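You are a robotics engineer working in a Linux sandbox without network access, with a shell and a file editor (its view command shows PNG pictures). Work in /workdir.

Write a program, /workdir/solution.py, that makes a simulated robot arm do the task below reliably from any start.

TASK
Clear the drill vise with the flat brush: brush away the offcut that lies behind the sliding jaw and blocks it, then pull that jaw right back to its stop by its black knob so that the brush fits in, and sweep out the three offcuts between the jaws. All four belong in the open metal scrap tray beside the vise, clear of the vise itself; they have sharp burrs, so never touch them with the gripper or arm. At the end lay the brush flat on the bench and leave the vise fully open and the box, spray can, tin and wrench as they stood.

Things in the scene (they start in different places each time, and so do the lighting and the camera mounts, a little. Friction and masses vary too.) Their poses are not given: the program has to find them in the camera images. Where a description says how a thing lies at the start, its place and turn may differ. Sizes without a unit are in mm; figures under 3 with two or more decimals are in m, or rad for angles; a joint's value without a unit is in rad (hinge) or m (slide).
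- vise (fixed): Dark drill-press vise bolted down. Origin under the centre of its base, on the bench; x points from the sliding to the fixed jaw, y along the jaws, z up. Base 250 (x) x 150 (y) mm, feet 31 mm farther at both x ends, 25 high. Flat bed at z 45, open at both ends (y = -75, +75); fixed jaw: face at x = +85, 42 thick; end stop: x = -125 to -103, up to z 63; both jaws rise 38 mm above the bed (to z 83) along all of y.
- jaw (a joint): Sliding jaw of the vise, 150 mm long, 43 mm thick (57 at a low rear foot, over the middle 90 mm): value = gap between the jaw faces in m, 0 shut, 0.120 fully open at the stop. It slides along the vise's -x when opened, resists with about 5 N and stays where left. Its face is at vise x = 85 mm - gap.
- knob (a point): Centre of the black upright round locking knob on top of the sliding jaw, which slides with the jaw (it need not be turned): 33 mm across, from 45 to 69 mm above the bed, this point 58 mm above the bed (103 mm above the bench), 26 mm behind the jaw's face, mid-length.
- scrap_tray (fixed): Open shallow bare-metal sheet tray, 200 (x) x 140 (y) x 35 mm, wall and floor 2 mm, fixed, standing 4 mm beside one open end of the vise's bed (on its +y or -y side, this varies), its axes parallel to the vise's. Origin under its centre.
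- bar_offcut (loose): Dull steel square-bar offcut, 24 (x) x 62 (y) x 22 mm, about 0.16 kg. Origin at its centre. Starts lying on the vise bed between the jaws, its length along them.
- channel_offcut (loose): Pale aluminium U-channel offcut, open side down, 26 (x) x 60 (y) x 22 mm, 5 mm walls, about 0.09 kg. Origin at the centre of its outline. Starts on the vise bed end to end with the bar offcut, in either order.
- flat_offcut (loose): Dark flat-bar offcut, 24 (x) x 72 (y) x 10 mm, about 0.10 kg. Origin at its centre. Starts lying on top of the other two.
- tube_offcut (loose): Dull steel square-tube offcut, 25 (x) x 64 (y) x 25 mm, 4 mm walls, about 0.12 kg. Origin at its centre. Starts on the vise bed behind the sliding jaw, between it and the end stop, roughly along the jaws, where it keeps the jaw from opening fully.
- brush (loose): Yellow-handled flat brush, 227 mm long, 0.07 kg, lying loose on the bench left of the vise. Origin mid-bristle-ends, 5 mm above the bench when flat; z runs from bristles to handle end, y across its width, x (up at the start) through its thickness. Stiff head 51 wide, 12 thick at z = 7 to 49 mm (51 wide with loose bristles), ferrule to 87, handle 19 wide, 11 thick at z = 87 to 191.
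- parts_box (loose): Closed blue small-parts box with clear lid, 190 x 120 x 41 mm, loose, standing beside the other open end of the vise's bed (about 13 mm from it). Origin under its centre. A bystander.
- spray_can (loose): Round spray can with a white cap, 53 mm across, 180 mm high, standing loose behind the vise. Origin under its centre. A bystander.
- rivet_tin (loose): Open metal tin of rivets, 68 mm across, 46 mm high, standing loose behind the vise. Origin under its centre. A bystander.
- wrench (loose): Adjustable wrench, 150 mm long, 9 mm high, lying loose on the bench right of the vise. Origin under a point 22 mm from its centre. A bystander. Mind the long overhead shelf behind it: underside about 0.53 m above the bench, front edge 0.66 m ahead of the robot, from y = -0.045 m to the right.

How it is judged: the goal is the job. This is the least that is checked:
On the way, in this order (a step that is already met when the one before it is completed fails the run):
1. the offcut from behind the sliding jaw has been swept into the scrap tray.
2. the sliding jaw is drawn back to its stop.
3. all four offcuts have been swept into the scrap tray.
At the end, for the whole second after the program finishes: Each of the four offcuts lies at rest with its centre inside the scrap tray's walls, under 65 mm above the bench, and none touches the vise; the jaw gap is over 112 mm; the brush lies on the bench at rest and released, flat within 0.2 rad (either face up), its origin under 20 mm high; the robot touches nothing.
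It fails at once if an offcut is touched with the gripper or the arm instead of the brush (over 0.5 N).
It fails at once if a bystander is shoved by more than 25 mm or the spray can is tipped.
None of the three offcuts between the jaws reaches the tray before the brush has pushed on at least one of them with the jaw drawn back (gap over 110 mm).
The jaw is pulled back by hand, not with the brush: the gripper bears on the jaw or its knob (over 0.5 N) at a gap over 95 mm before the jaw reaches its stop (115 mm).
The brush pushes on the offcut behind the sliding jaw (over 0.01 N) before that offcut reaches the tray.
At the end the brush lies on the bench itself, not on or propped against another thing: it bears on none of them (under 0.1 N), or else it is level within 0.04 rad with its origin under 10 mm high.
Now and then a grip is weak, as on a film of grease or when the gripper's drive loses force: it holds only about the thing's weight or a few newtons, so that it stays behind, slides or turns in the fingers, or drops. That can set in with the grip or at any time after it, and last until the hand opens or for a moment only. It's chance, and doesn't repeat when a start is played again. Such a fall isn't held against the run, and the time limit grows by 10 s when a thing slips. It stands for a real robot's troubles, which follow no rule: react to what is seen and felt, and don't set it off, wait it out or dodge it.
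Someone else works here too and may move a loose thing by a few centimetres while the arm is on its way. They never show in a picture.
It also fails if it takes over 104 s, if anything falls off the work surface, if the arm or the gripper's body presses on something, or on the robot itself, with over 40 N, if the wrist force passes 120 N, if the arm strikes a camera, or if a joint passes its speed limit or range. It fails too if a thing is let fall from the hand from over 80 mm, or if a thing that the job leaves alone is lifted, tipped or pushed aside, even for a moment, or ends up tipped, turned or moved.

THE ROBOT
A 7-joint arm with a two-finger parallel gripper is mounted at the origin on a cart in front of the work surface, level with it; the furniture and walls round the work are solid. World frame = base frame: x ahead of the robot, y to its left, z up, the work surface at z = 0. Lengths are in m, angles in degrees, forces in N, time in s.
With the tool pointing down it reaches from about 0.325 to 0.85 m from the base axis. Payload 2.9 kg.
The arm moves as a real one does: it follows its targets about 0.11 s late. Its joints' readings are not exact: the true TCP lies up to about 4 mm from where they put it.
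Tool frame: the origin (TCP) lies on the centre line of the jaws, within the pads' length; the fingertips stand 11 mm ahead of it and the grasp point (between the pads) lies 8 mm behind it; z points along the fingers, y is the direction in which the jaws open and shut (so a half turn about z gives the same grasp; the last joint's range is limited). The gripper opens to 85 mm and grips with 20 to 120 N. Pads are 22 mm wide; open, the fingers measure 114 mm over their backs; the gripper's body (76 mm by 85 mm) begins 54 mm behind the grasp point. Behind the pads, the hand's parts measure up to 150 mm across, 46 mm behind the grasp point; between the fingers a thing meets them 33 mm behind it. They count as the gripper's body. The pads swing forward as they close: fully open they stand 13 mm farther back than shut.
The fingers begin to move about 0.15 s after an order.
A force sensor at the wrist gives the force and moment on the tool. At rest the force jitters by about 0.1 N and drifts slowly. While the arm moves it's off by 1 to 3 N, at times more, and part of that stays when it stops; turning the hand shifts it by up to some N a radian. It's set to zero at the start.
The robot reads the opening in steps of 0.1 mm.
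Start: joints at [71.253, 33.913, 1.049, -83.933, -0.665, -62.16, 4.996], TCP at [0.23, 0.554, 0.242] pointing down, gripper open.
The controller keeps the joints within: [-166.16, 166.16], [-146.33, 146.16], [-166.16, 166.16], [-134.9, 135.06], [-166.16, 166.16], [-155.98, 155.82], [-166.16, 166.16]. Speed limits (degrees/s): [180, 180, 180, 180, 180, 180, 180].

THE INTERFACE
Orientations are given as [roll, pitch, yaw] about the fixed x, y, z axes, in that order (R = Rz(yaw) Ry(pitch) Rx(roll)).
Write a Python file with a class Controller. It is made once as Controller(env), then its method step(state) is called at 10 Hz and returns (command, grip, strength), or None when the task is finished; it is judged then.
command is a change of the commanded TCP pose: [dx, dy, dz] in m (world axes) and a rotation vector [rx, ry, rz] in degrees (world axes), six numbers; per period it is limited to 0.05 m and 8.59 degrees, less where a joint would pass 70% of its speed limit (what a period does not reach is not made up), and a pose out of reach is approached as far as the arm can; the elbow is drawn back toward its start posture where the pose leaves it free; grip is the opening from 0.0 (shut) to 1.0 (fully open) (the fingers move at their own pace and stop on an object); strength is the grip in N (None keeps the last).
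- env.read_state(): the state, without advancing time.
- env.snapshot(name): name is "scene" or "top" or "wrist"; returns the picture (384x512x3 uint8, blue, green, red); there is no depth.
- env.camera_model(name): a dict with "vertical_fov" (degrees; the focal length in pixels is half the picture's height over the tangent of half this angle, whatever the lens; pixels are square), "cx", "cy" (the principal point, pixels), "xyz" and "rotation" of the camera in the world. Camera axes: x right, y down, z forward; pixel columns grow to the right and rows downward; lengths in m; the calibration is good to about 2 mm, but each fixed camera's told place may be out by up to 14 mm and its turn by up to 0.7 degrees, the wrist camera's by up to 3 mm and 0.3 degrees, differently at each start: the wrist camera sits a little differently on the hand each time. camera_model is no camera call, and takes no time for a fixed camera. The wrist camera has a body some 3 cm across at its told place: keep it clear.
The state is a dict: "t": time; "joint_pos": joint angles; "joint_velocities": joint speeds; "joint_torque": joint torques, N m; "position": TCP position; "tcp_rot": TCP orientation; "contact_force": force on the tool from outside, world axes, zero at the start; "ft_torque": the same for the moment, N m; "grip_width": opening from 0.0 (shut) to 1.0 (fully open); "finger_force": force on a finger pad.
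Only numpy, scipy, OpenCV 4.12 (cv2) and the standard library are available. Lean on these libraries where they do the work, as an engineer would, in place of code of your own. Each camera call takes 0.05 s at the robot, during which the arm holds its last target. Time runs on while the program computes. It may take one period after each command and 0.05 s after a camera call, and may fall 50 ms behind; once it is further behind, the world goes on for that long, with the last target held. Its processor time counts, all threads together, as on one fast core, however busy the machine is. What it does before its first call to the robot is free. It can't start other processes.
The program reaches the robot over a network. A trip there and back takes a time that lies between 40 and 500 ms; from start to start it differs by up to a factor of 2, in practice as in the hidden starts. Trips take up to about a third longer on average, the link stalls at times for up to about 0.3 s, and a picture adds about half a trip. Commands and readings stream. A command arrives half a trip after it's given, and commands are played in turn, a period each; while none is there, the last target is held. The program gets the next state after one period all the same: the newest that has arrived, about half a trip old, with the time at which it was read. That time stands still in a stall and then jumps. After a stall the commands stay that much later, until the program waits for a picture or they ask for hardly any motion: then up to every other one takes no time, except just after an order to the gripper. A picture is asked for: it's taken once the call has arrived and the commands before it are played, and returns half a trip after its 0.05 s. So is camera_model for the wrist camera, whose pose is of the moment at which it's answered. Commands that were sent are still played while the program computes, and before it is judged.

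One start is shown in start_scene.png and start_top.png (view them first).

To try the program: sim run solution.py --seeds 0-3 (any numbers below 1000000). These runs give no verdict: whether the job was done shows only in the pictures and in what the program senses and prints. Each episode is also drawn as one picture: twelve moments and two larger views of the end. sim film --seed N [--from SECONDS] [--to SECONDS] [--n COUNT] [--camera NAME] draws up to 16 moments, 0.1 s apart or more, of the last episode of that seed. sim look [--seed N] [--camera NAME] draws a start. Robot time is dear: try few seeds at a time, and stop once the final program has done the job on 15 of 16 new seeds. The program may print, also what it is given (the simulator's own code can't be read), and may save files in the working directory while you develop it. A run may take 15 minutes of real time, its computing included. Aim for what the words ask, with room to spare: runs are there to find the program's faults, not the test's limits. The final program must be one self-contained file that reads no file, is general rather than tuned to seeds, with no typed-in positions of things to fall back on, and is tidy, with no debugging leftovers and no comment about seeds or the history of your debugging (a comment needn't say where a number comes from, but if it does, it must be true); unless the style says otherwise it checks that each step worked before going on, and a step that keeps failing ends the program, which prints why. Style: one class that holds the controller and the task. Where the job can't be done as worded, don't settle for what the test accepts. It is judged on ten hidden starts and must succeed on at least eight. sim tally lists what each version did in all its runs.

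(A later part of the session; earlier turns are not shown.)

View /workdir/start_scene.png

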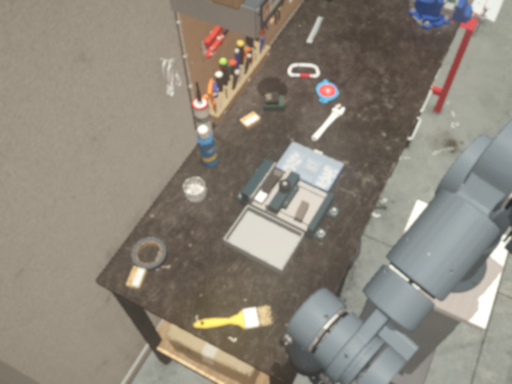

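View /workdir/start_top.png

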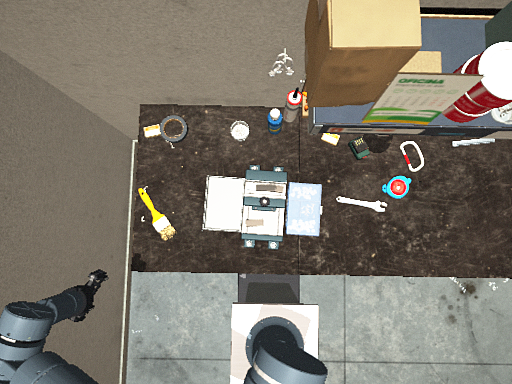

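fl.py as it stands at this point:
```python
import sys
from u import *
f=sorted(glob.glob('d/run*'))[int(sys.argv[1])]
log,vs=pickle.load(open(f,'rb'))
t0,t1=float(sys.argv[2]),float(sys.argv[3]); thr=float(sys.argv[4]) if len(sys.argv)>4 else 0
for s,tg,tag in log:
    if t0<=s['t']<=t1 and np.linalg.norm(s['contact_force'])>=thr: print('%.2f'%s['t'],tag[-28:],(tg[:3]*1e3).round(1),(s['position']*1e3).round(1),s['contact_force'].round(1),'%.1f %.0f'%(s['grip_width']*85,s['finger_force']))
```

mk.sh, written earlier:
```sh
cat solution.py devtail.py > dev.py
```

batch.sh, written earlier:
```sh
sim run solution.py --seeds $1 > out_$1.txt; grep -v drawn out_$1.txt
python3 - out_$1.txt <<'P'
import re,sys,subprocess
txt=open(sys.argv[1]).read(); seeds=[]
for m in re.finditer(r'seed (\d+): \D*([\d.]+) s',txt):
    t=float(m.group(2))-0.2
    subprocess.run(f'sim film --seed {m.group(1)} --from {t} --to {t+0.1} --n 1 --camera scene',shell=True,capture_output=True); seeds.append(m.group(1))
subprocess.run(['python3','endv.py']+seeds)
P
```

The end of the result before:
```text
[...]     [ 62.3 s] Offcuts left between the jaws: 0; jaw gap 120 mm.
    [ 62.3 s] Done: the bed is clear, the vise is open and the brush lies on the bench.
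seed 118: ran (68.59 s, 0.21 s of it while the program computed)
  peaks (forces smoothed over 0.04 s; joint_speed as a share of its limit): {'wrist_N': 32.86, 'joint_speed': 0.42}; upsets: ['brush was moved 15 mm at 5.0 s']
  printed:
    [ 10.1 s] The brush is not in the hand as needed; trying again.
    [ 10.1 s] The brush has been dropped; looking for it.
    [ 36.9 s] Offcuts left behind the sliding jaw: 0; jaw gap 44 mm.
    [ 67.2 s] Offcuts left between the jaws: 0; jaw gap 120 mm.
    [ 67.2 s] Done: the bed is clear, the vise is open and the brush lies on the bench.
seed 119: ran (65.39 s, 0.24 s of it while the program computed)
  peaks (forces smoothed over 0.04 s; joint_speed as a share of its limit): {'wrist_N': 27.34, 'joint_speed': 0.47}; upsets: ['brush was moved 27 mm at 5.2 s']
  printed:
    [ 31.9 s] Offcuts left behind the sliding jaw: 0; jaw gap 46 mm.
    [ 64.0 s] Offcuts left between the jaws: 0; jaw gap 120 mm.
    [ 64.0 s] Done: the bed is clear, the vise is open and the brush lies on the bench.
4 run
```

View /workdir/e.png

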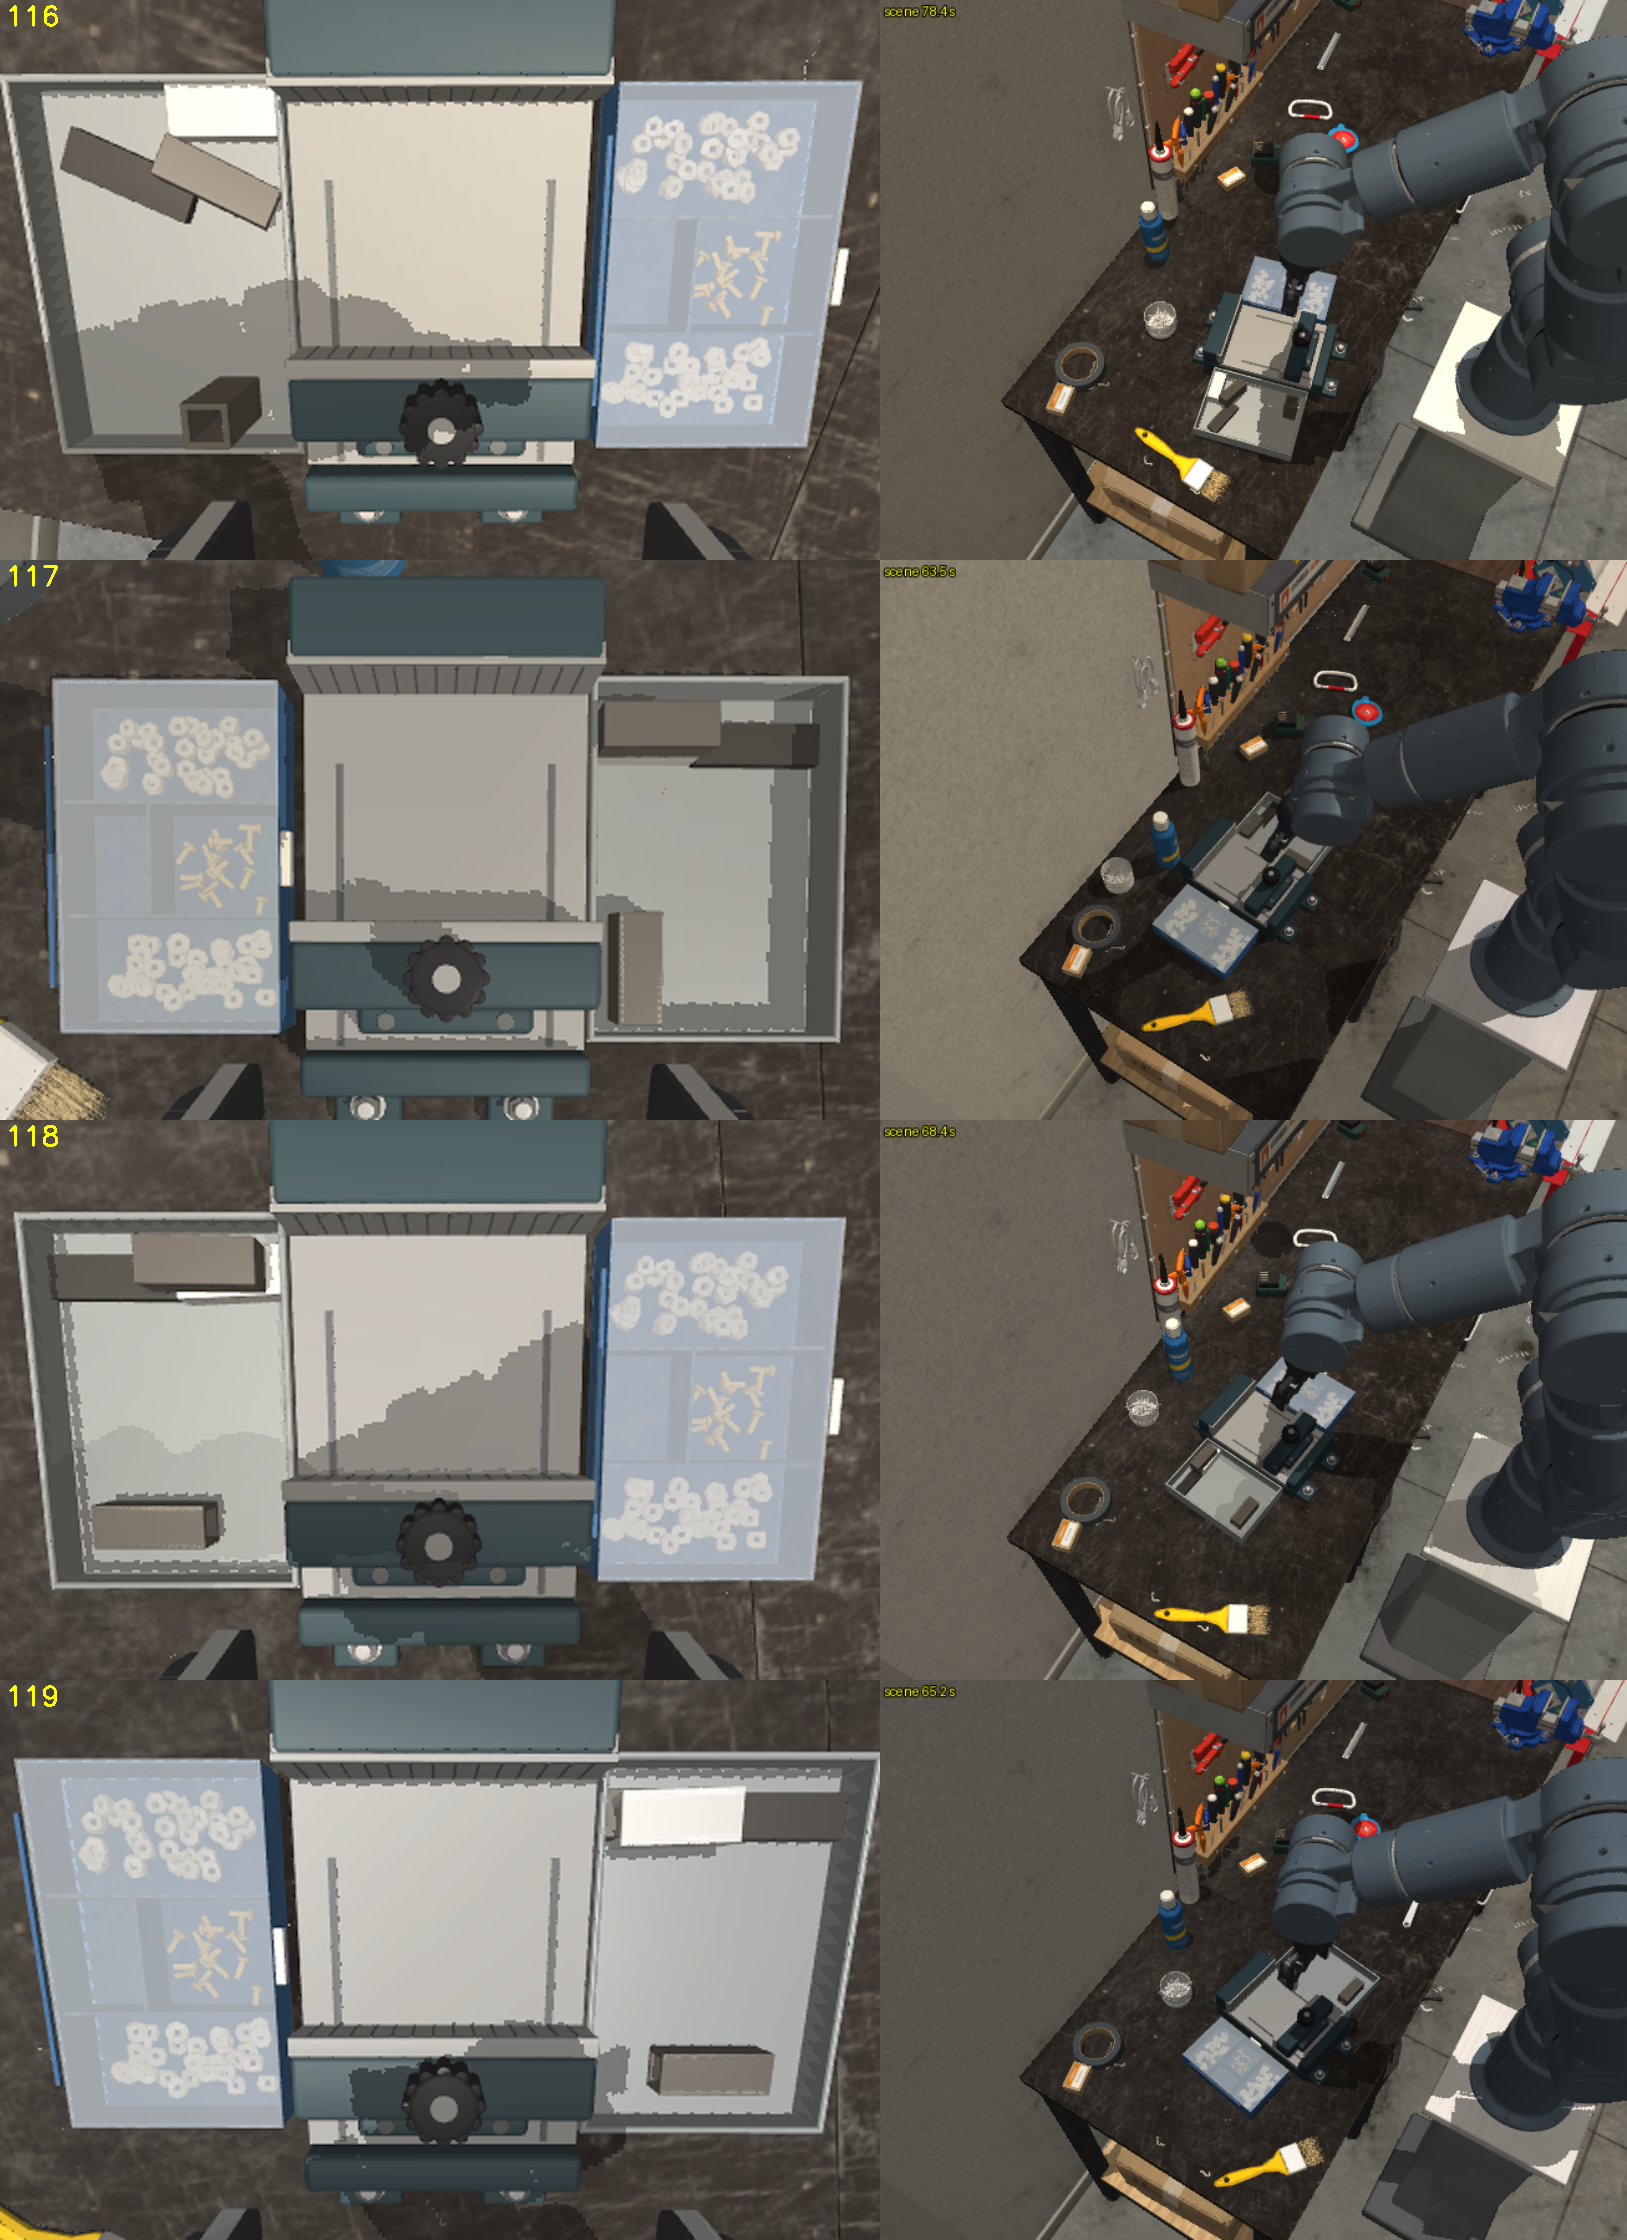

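```bash
cd /workdir && sim film --seed 116 --from 8 --to 19.25 --n 16 --camera wrist; sim film --seed 118 --from 8 --to 10.5 --n 12 --camera wrist; sim film --seed 113 --from 8 --to 10.5 --n 12 --camera wrist
```

```text
picture: /workdir/pics/part_32_116.png
picture: /workdir/pics/part_33_118.png
picture: /workdir/pics/part_34_113.png
```

View /workdir/pics/part_32_116.png

View /workdir/pics/part_33_118.png

View /workdir/pics/part_34_113.png

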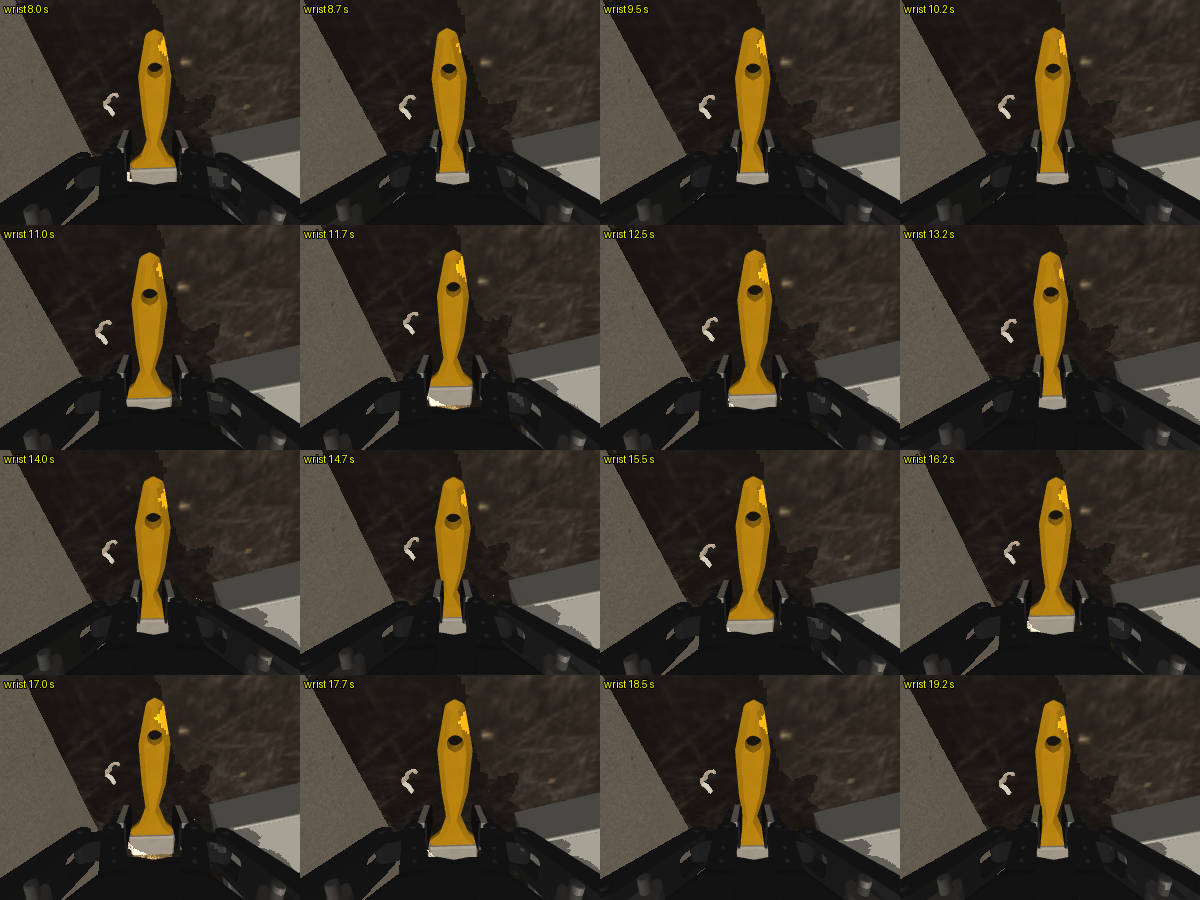

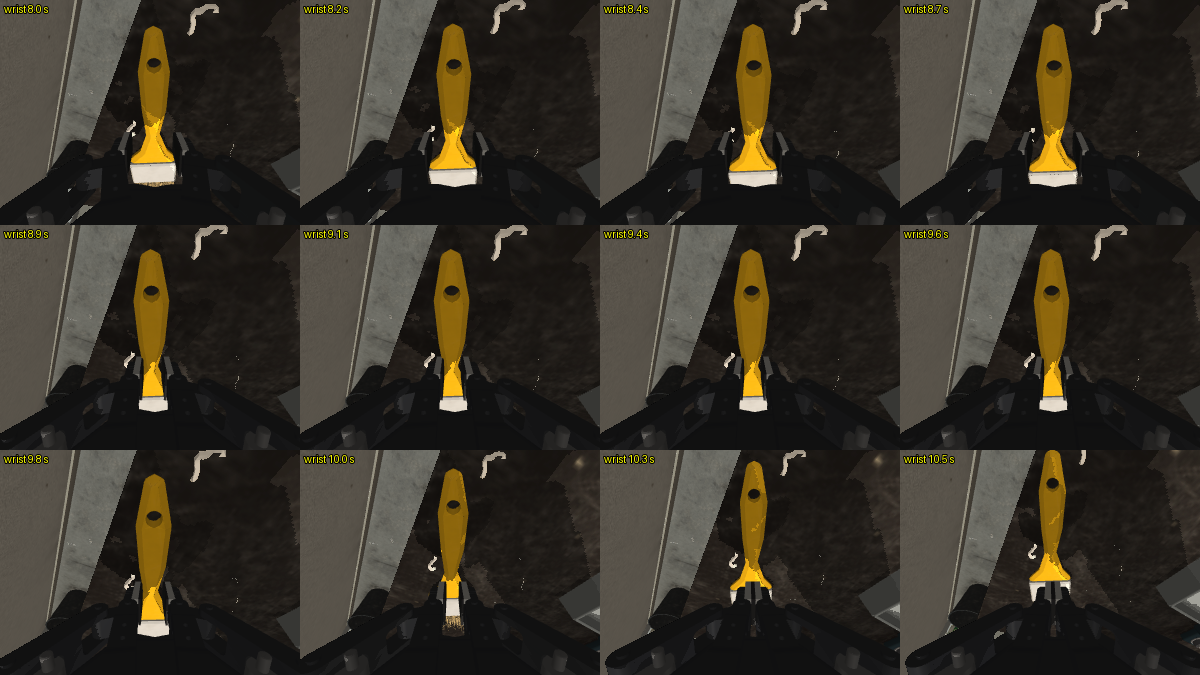

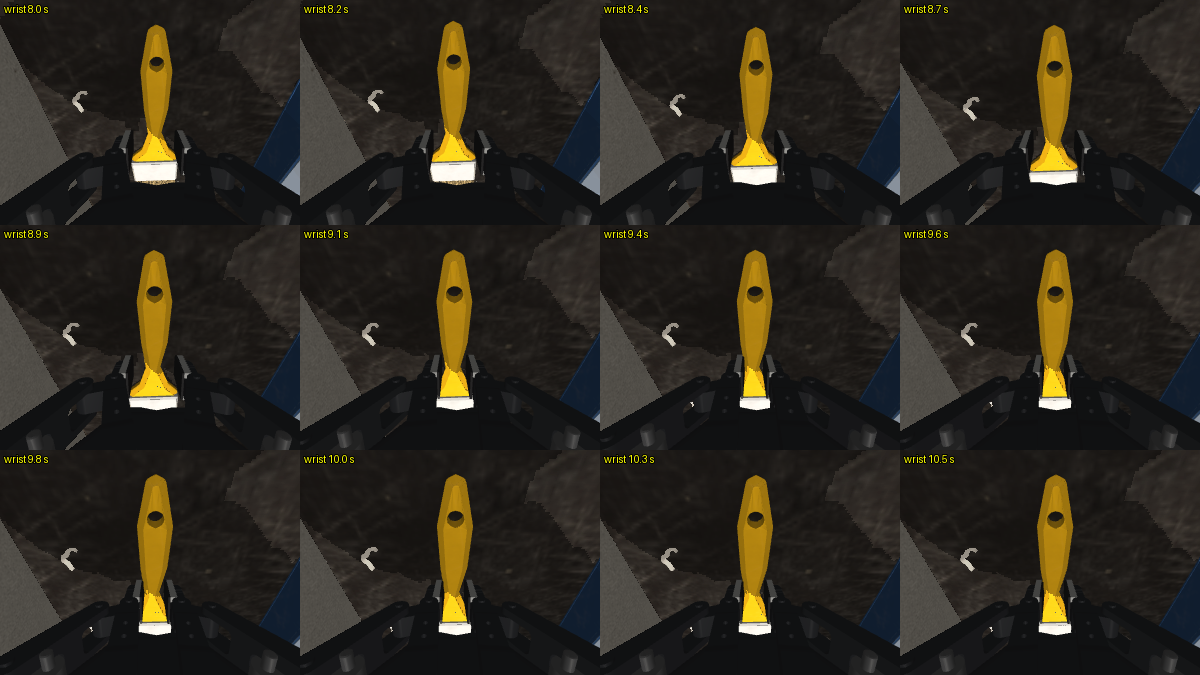

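```bash
cd /workdir && sh mk.sh && cat >> dev.py <<'E'
_s=Controller.step
def _st(s,st):
    if st['t']>13: s.program=iter(())
    return _s(s,st)
Controller.step=_st
E
sim run dev.py --seeds 116 | cut -c1-150; python3 fl.py -1 7.5 11
```

```text
seed 116: ran (14.47 s, 0.3 s of it while the program computed)
  peaks (forces smoothed over 0.04 s; joint_speed as a share of its limit): {'wrist_N': 14.89, 'joint_speed': 0.44}
  printed:
      3.3-  3.3  measure_vise: origin=[0.4666 0.1752 0.    ] yaw=12.5207 gap=0.0439 side=1.0
      0.0-  3.3 survey: None
      6.2-  6.2   measure_brush: pos=[0.4001 0.4839 0.0055] rot=[-6.2  0.   0. ] misfit=0.3958 on_bench=1.0
      7.7-  7.7    confirm_brush: pos=[0.3987 0.4848 0.0055] rot=[-6.1  0.   0. ] misfit=0.5209 on_bench=1.0
      9.5-  9.5    handle_marks: [ 43.    291.    258.794]
     10.4- 10.4    handle_marks: [ 43.     290.     258.8857]
      6.2- 10.4   grasp_brush: True
      3.3- 10.4  pick_brush: (None, 15.8)
seed 116 drawn, picture: /workdir/pics/film_55_116.png
1 run
7.75 /pick_brush/grasp_brush/move [530.9 470.   24.3] [531.6 469.8  26.3] [-0.9 -0.7  0.1] 37.9 0
7.84 /pick_brush/grasp_brush/move [530.6 470.3  21.5] [531.9 470.1  27. ] [-0.4 -0.7  0.3] 38.1 0
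7.94 /pick_brush/grasp_brush/move [530.3 470.5  18.7] [532.6 470.4  27.6] [-0.6 -0.7  0.2] 38.1 0
8.03 /pick_brush/grasp_brush/move [530.1 470.7  15.9] [532.9 470.4  27.4] [-0.5 -0.8  0.2] 38.1 0
8.13 /pick_brush/grasp_brush/move [529.9 470.9  14.5] [531.5 469.8  26.4] [-0.4 -0.6  0.1] 37.9 0
8.24 _lane/pick_brush/grasp_brush [529.9 470.9  14.5] [530.9 470.   25.1] [-0.6 -0.9  0.1] 38.1 0
8.33 _lane/pick_brush/grasp_brush [529.9 470.9  14.5] [532.4 471.5  24.1] [ 0.1 -1.   0.4] 38.1 0
8.44 _lane/pick_brush/grasp_brush [529.9 470.9  14.5] [531.9 471.6  20.5] [-0.  -0.4 -0.3] 37.9 0
8.52 _lane/pick_brush/grasp_brush [529.9 470.9  14.5] [530.6 471.1  17.4] [-0.3 -1.1 -0.4] 38.1 0
8.64 /pick_brush/grasp_brush/grip [529.9 470.9  14.5] [530.  470.8  15.4] [-0.4 -0.7  0. ] 37.9 0
8.75 /pick_brush/grasp_brush/grip [529.9 470.9  14.5] [530.3 470.8  15.2] [-0.4 -0.7  0.4] 37.9 0
8.83 /pick_brush/grasp_brush/grip [529.9 470.9  14.5] [530.1 470.8  14.7] [-0.4 -0.8  0.2] 37.9 0
8.94 /pick_brush/grasp_brush/grip [529.9 470.9  14.5] [529.9 470.8  14.4] [-0.2 -0.8  0.2] 37.5 0
9.05 /pick_brush/grasp_brush/grip [529.9 470.9  14.5] [529.8 470.6  14. ] [-0.4 -0.7  0. ] 22.2 0
9.14 /pick_brush/grasp_brush/grip [529.9 470.9  14.5] [530.2 470.9  14.4] [-0.3 -0.5  1.2] 15.8 88
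9.24 /pick_brush/grasp_brush/move [529.9 470.9  17.2] [530.2 470.8  14.3] [ 1.2 -0.3  9. ] 15.8 89
9.58 /pick_brush/grasp_brush/move [529.9 470.9  25.6] [530.2 470.8  14.3] [ 1.4  0.2 13.8] 15.8 89
9.68 /pick_brush/grasp_brush/move [529.9 470.9  39.5] [530.2 470.8  14.3] [ 1.4  0.4 13.8] 15.8 89
9.78 /pick_brush/grasp_brush/move [529.9 470.9  53.4] [530.2 470.8  14.3] [ 2.5 -1.1 15.5] 15.8 90
9.88 /pick_brush/grasp_brush/move [529.9 470.9  61.7] [528.9 470.4  14.5] [-0.5 -1.  -1.9] 15.8 88
9.98 /pick_brush/grasp_brush/move [529.9 470.9  64.5] [528.4 470.   24.2] [-1.1 -0.3 -2.4] 15.8 88
10.08 _lane/pick_brush/grasp_brush [529.9 470.9  64.5] [531.  469.6  44.3] [-0.7 -1.4  0.3] 15.8 88
10.18 clear_lane/feel_vise/move [529.9 470.9  67.6] [533.1 470.8  59.9] [ 0.5 -0.4  1.1] 15.8 88
10.52 clear_lane/feel_vise/move [529.9 470.9  77.1] [531.5 471.2  66.1] [-0.5 -0.6 -0.3] 15.8 88
10.64 clear_lane/feel_vise/move [529.9 470.9  96.1] [530.9 470.9  65.6] [-0.6 -0.4 -1. ] 15.8 88
10.72 clear_lane/feel_vise/move [529.7 467.6 119.3] [530.3 470.6  66.3] [ 0.3 -0.7 -0.2] 15.8 88
10.83 clear_lane/feel_vise/move [529.  457.9 141.2] [527.3 470.2  69.9] [-0.7 -0.3 -2. ] 15.8 88
10.93 clear_lane/feel_vise/move [527.7 438.4 156.6] [526.7 468.9  83.2] [ 0.4 -0.5 -2.5] 15.8 88
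```

```bash
cd /workdir && sh batch.sh 120-123
```

View /workdir/e.png

```text
seed 120: ran (62.78 s, 0.28 s of it while the program computed)
  peaks (forces smoothed over 0.04 s; joint_speed as a share of its limit): {'wrist_N': 51.78, 'joint_speed': 0.52}
  printed:
    [ 30.0 s] Offcuts left behind the sliding jaw: 0; jaw gap 45 mm.
    [ 61.4 s] Offcuts left between the jaws: 0; jaw gap 120 mm.
    [ 61.4 s] Done: the bed is clear, the vise is open and the brush lies on the bench.
seed 121: ran (66.92 s, 0.33 s of it while the program computed)
  peaks (forces smoothed over 0.04 s; joint_speed as a share of its limit): {'wrist_N': 37.99, 'joint_speed': 0.44}; upsets: ['brush was moved 15 mm at 5.3 s']
  printed:
    [ 30.4 s] Offcuts left behind the sliding jaw: 0; jaw gap 46 mm.
    [ 40.7 s] The brush is not in the hand as needed; trying again.
    [ 57.9 s] The grip on the brush has given way; putting it down.
    [ 65.6 s] Offcuts left between the jaws: 0; jaw gap 119 mm.
    [ 65.6 s] Done: the bed is clear, the vise is open and the brush lies on the bench.
seed 122: ran (66.11 s, 0.33 s of it while the program computed)
  peaks (forces smoothed over 0.04 s; joint_speed as a share of its limit): {'wrist_N': 29.18, 'joint_speed': 0.47}; upsets: ['brush was moved 25 mm at 5.4 s']
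  printed:
    [ 31.8 s] Offcuts left behind the sliding jaw: 0; jaw gap 48 mm.
    [ 64.7 s] Offcuts left between the jaws: 0; jaw gap 120 mm.
    [ 64.7 s] Done: the bed is clear, the vise is open and the brush lies on the bench.
seed 123: ran (63.03 s, 0.38 s of it while the program computed)
  peaks (forces smoothed over 0.04 s; joint_speed as a share of its limit): {'wrist_N': 52.05, 'joint_speed': 0.54}; upsets: ['brush was moved 18 mm at 1.1 s']
  printed:
    [ 30.1 s] Offcuts left behind the sliding jaw: 0; jaw gap 41 mm.
    [ 61.7 s] Offcuts left between the jaws: 0; jaw gap 120 mm.
    [ 61.7 s] Done: the bed is clear, the vise is open and the brush lies on the bench.
4 run
```

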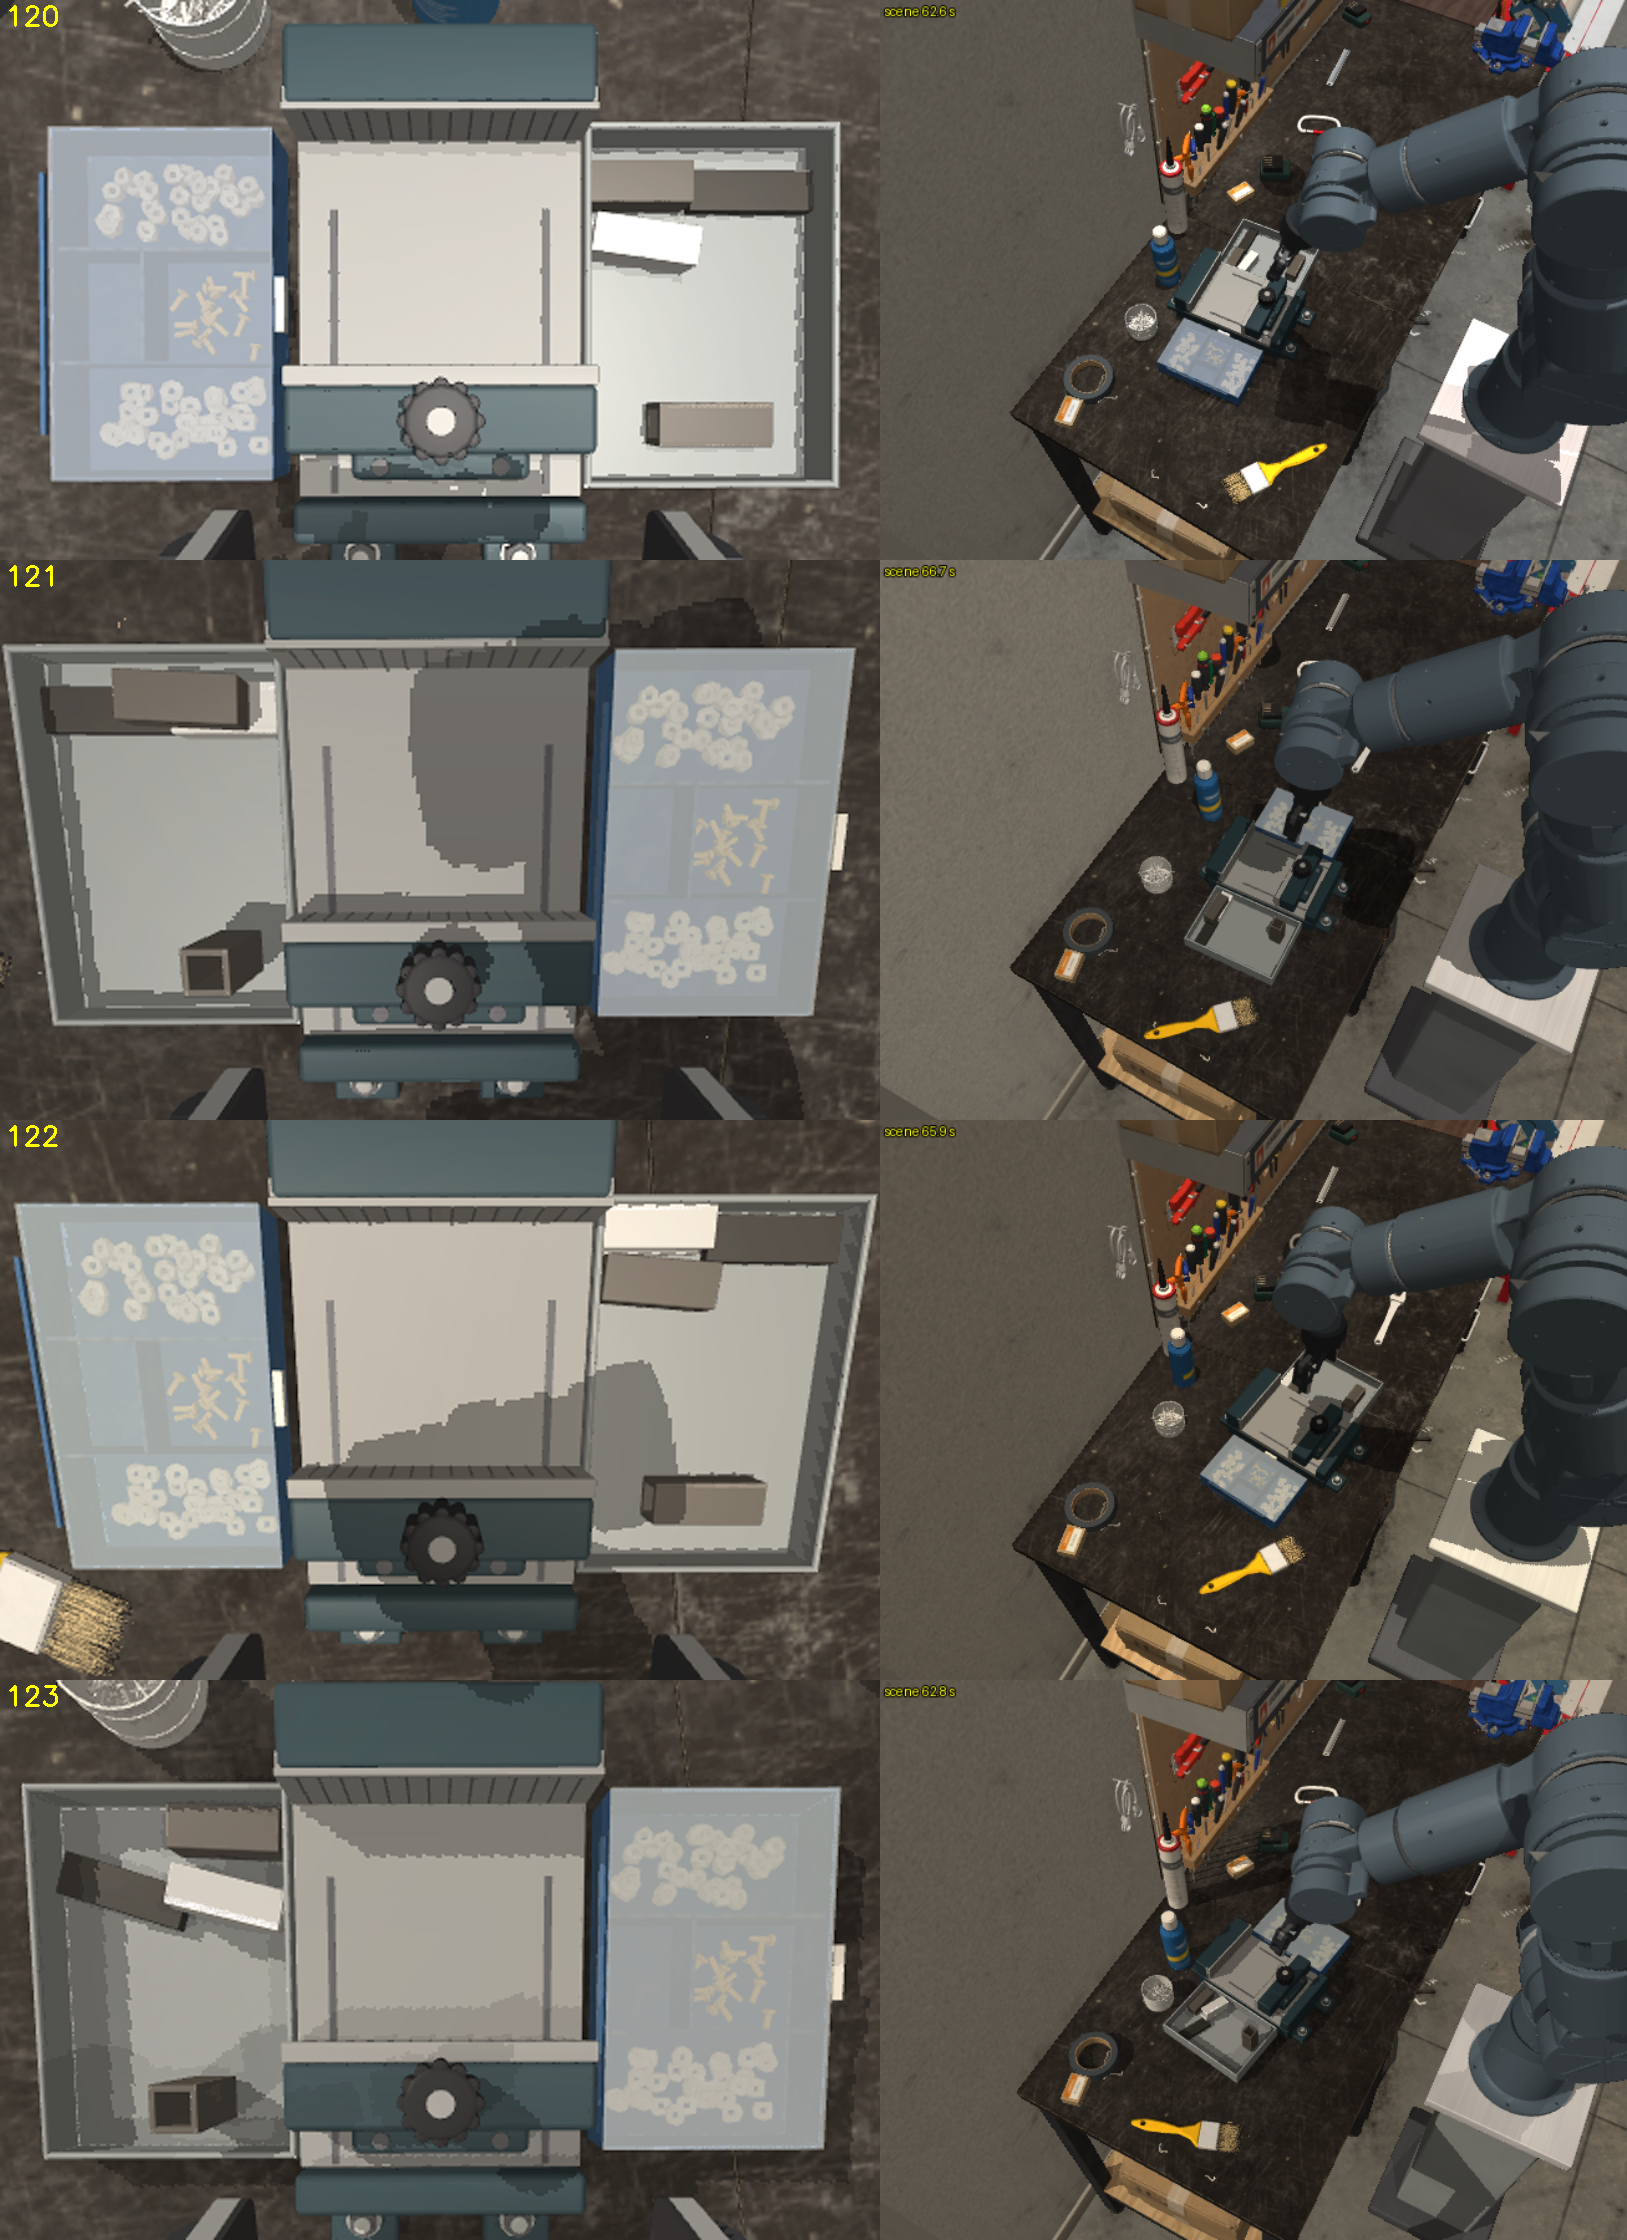

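```bash
cd /workdir && sh batch.sh 124-127; sim tally | tail -10
```

View /workdir/e.png

```text
seed 124: ran (63.81 s, 0.21 s of it while the program computed)
  peaks (forces smoothed over 0.04 s; joint_speed as a share of its limit): {'wrist_N': 56.95, 'joint_speed': 0.45}
  printed:
    [ 30.3 s] Offcuts left behind the sliding jaw: 0; jaw gap 46 mm.
    [ 62.4 s] Offcuts left between the jaws: 0; jaw gap 120 mm.
    [ 62.4 s] Done: the bed is clear, the vise is open and the brush lies on the bench.
seed 125: ran (81.53 s, 0.36 s of it while the program computed)
  peaks (forces smoothed over 0.04 s; joint_speed as a share of its limit): {'wrist_N': 50.99, 'joint_speed': 0.58}; upsets: ['brush was moved 32 mm at 5.1 s']
  printed:
    [ 11.8 s] The brush is not in the hand as needed; trying again.
    [ 17.4 s] The brush is not in the hand as needed; trying again.
    [ 43.1 s] Offcuts left behind the sliding jaw: 0; jaw gap 40 mm.
    [ 55.1 s] The brush is not in the hand as needed; trying again.
    [ 80.1 s] Offcuts left between the jaws: 0; jaw gap 119 mm.
    [ 80.1 s] Done: the bed is clear, the vise is open and the brush lies on the bench.
seed 126: ran (60.67 s, 0.38 s of it while the program computed)
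  peaks (forces smoothed over 0.04 s; joint_speed as a share of its limit): {'wrist_N': 38.15, 'joint_speed': 0.46}; upsets: ['brush was moved 18 mm at 4.8 s']
  printed:
    [ 29.3 s] Offcuts left behind the sliding jaw: 0; jaw gap 41 mm.
    [ 59.3 s] Offcuts left between the jaws: 0; jaw gap 120 mm.
    [ 59.3 s] Done: the bed is clear, the vise is open and the brush lies on the bench.
seed 127: ran (64.61 s, 0.38 s of it while the program computed)
  peaks (forces smoothed over 0.04 s; joint_speed as a share of its limit): {'wrist_N': 37.16, 'joint_speed': 0.44}
  printed:
    [ 30.8 s] Offcuts left behind the sliding jaw: 0; jaw gap 42 mm.
    [ 63.2 s] Offcuts left between the jaws: 0; jaw gap 119 mm.
    [ 63.2 s] Done: the bed is clear, the vise is open and the brush lies on the bench.
4 run
version 16, dev.py: 2 runs, on seeds 29,52; peak wrist force 43 N, highest fall 11 mm, largest shift of a thing to be left alone 1 mm
version 17, solution.py: 8 runs, on seeds 100-107; peak wrist force 54 N, highest fall 12 mm, largest shift of a thing to be left alone 1 mm
version 18, dev.py: 1 runs, on seeds 104; peak wrist force 8 N, highest fall 0 mm, largest shift of a thing to be left alone 1 mm
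version 19, solution.py: 5 runs, on seeds 104,108-111; peak wrist force 50 N, highest fall 13 mm, largest shift of a thing to be left alone 1 mm
version 20, dev3.py: 2 runs, on seeds 108,111; peak wrist force 59 N, highest fall 12 mm, largest shift of a thing to be left alone 1 mm
version 21, dev3.py: 1 runs, on seeds 108; peak wrist force 59 N, highest fall 8 mm, largest shift of a thing to be left alone 1 mm
version 22, solution.py: 1 runs, on seeds 111; peak wrist force 39 N, highest fall 12 mm, largest shift of a thing to be left alone 1 mm
version 23, dev3.py: 1 runs, on seeds 108; peak wrist force 58 N, highest fall 8 mm, largest shift of a thing to be left alone 1 mm
version 24, solution.py as it stands: 16 runs, on seeds 112-127; peak wrist force 58 N, highest fall 22 mm, largest shift of a thing to be left alone 1 mm
version 25, dev.py: 1 runs, on seeds 116; peak wrist force 15 N, highest fall 0 mm, largest shift of a thing to be left alone 1 mm
```

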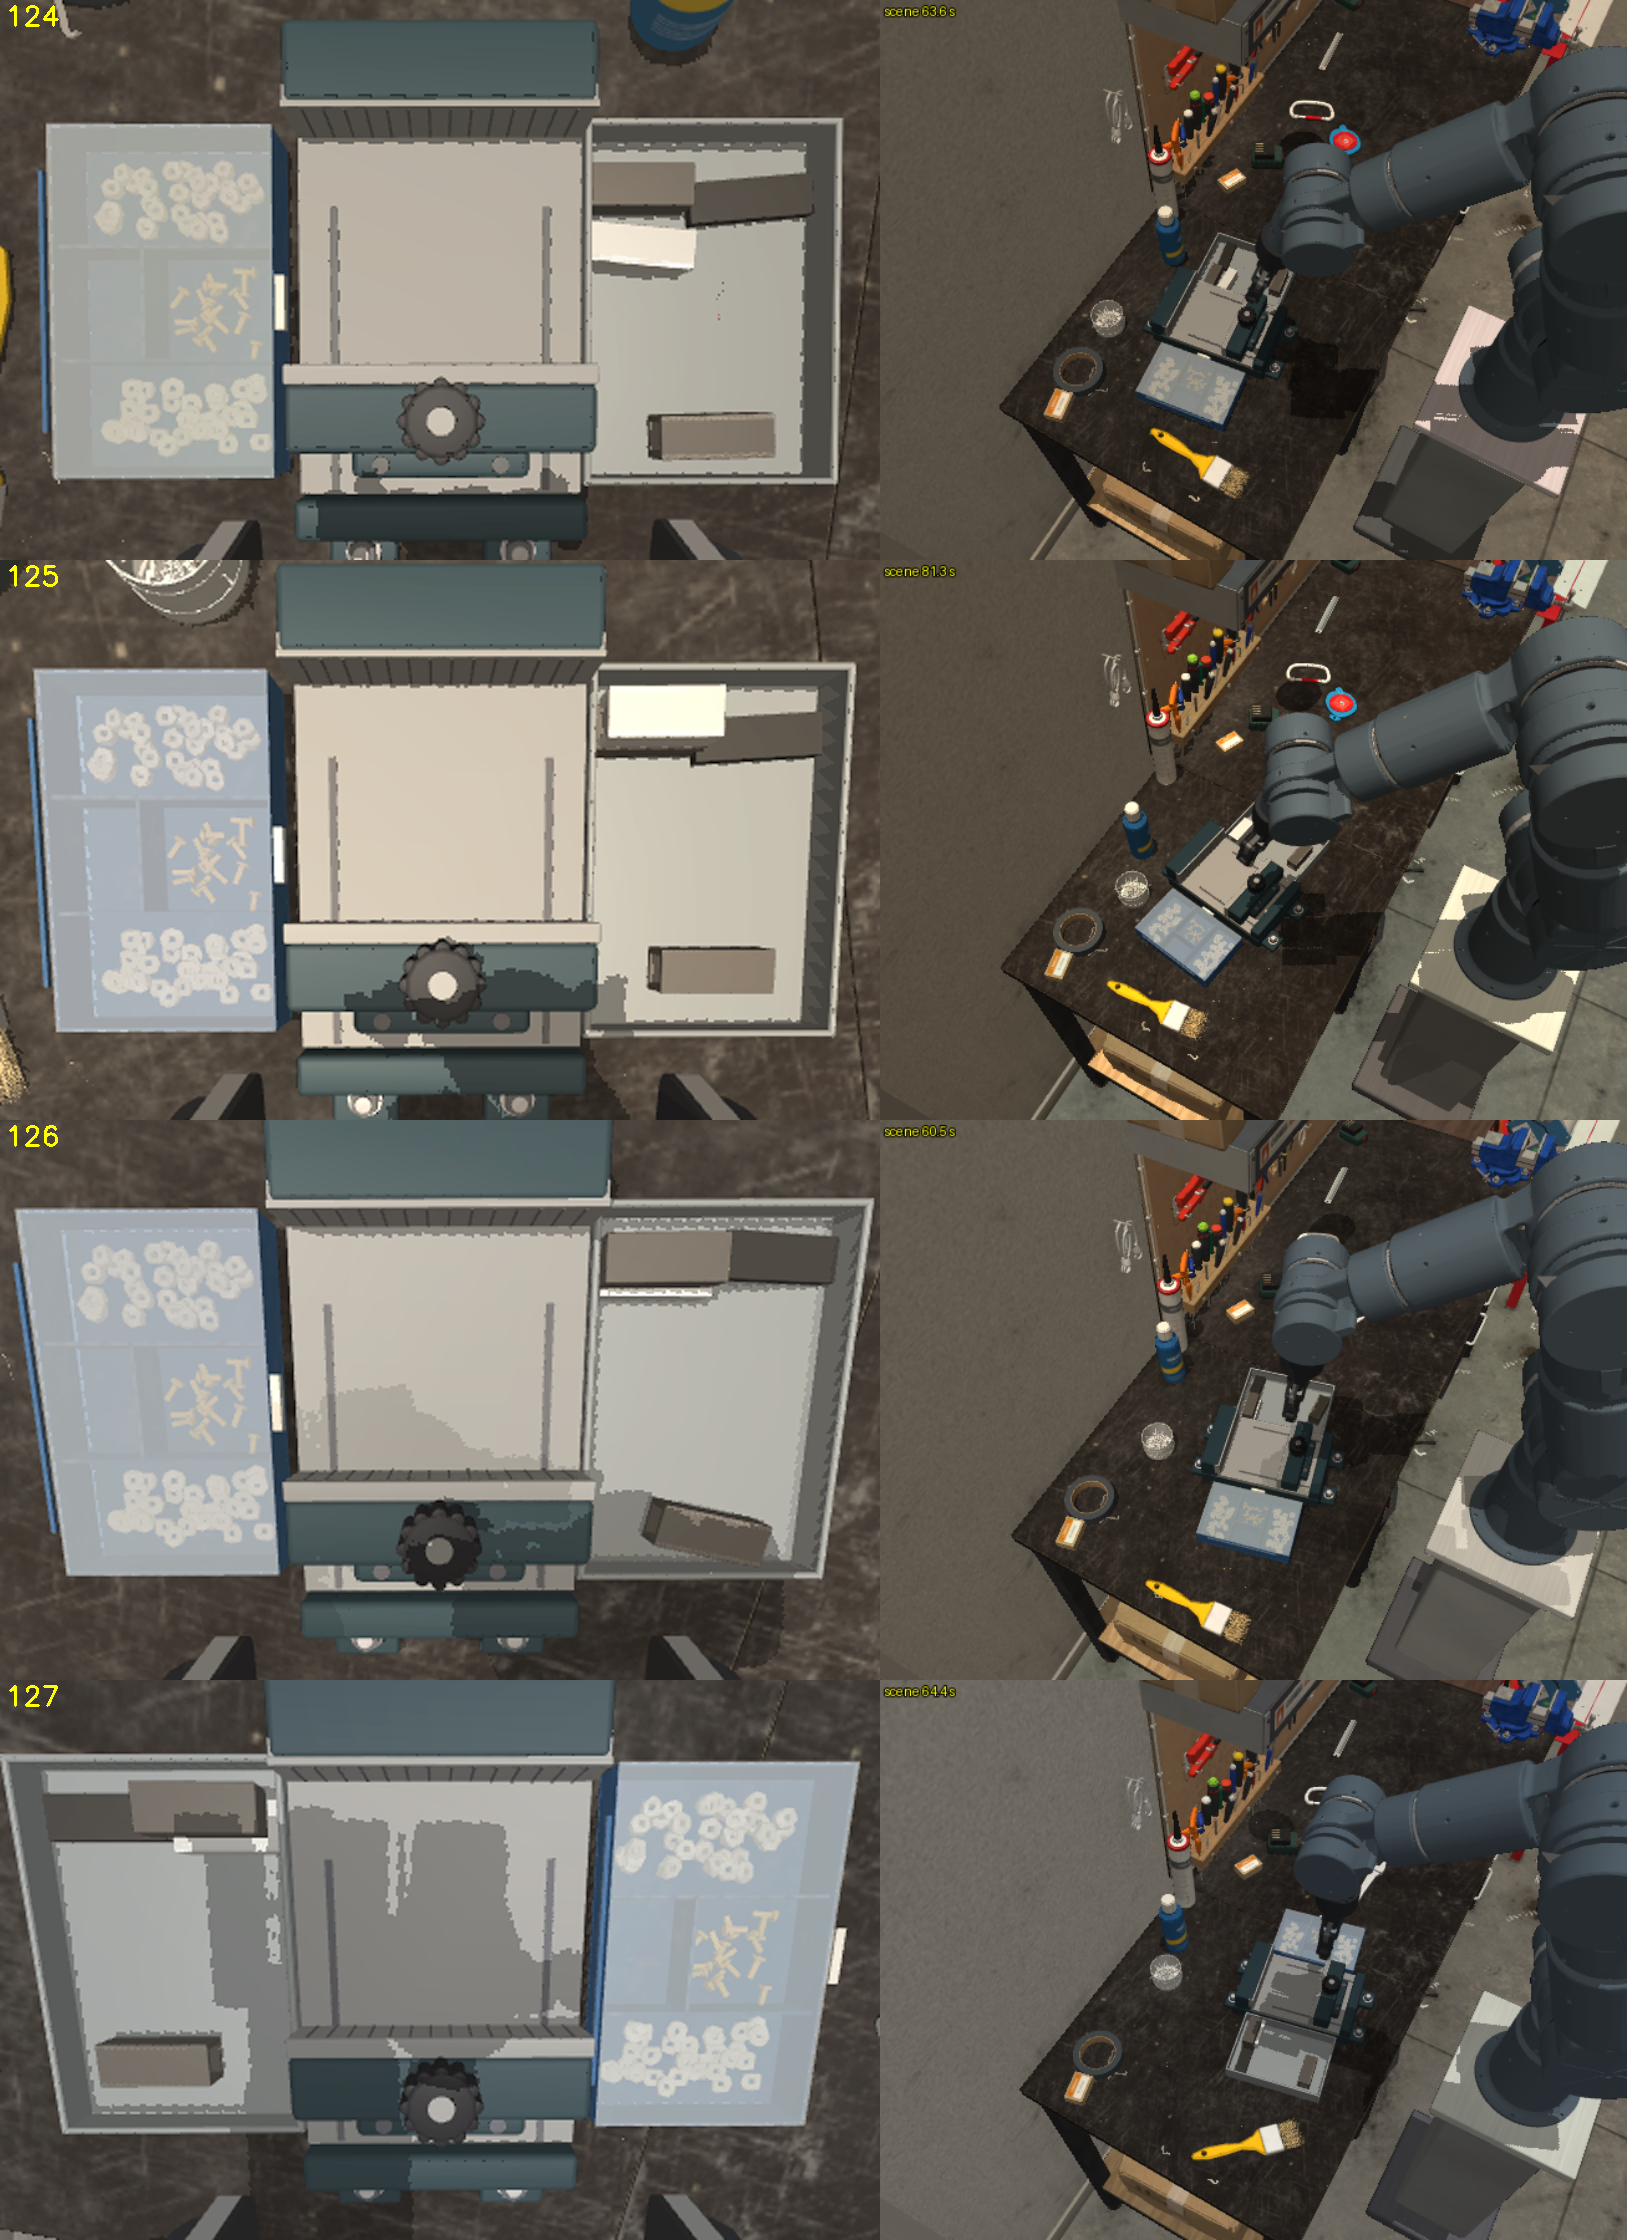

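```bash
cd /workdir && python3 - <<'E'
import ast,re
s=open('solution.py').read();t=ast.parse(s)
names=[n.name for n in ast.walk(t) if isinstance(n,ast.FunctionDef)]+re.findall(r'\b[A-Z][A-Z_]{2,}\b',s)
print('used once:',{n for n in names if len(re.findall(r'\b'+n+r'\b',s))==1})
E
grep -n -i "seed\|debug\|open(\|^import\|^from" solution.py; wc -l solution.py; grep -c "was moved" out_11[26]*.txt out_12*.txt; grep -h "not in the hand" out_112* out_116* out_12* | wc -l
```

```text
used once: {'MORPH_OPEN', 'INTER_LINEAR', 'MORPH_TOPHAT', '__init__', 'TM_CCOEFF_NORMED', 'ZXY'}
12:from types import SimpleNamespace
14:import cv2
15:import numpy as np
16:from scipy.ndimage import map_coordinates
17:from scipy.optimize import least_squares
18:from scipy.spatial.transform import Rotation
860 solution.py
out_112-115.txt:0
out_116-119.txt:3
out_120-123.txt:3
out_124-127.txt:2
11
```

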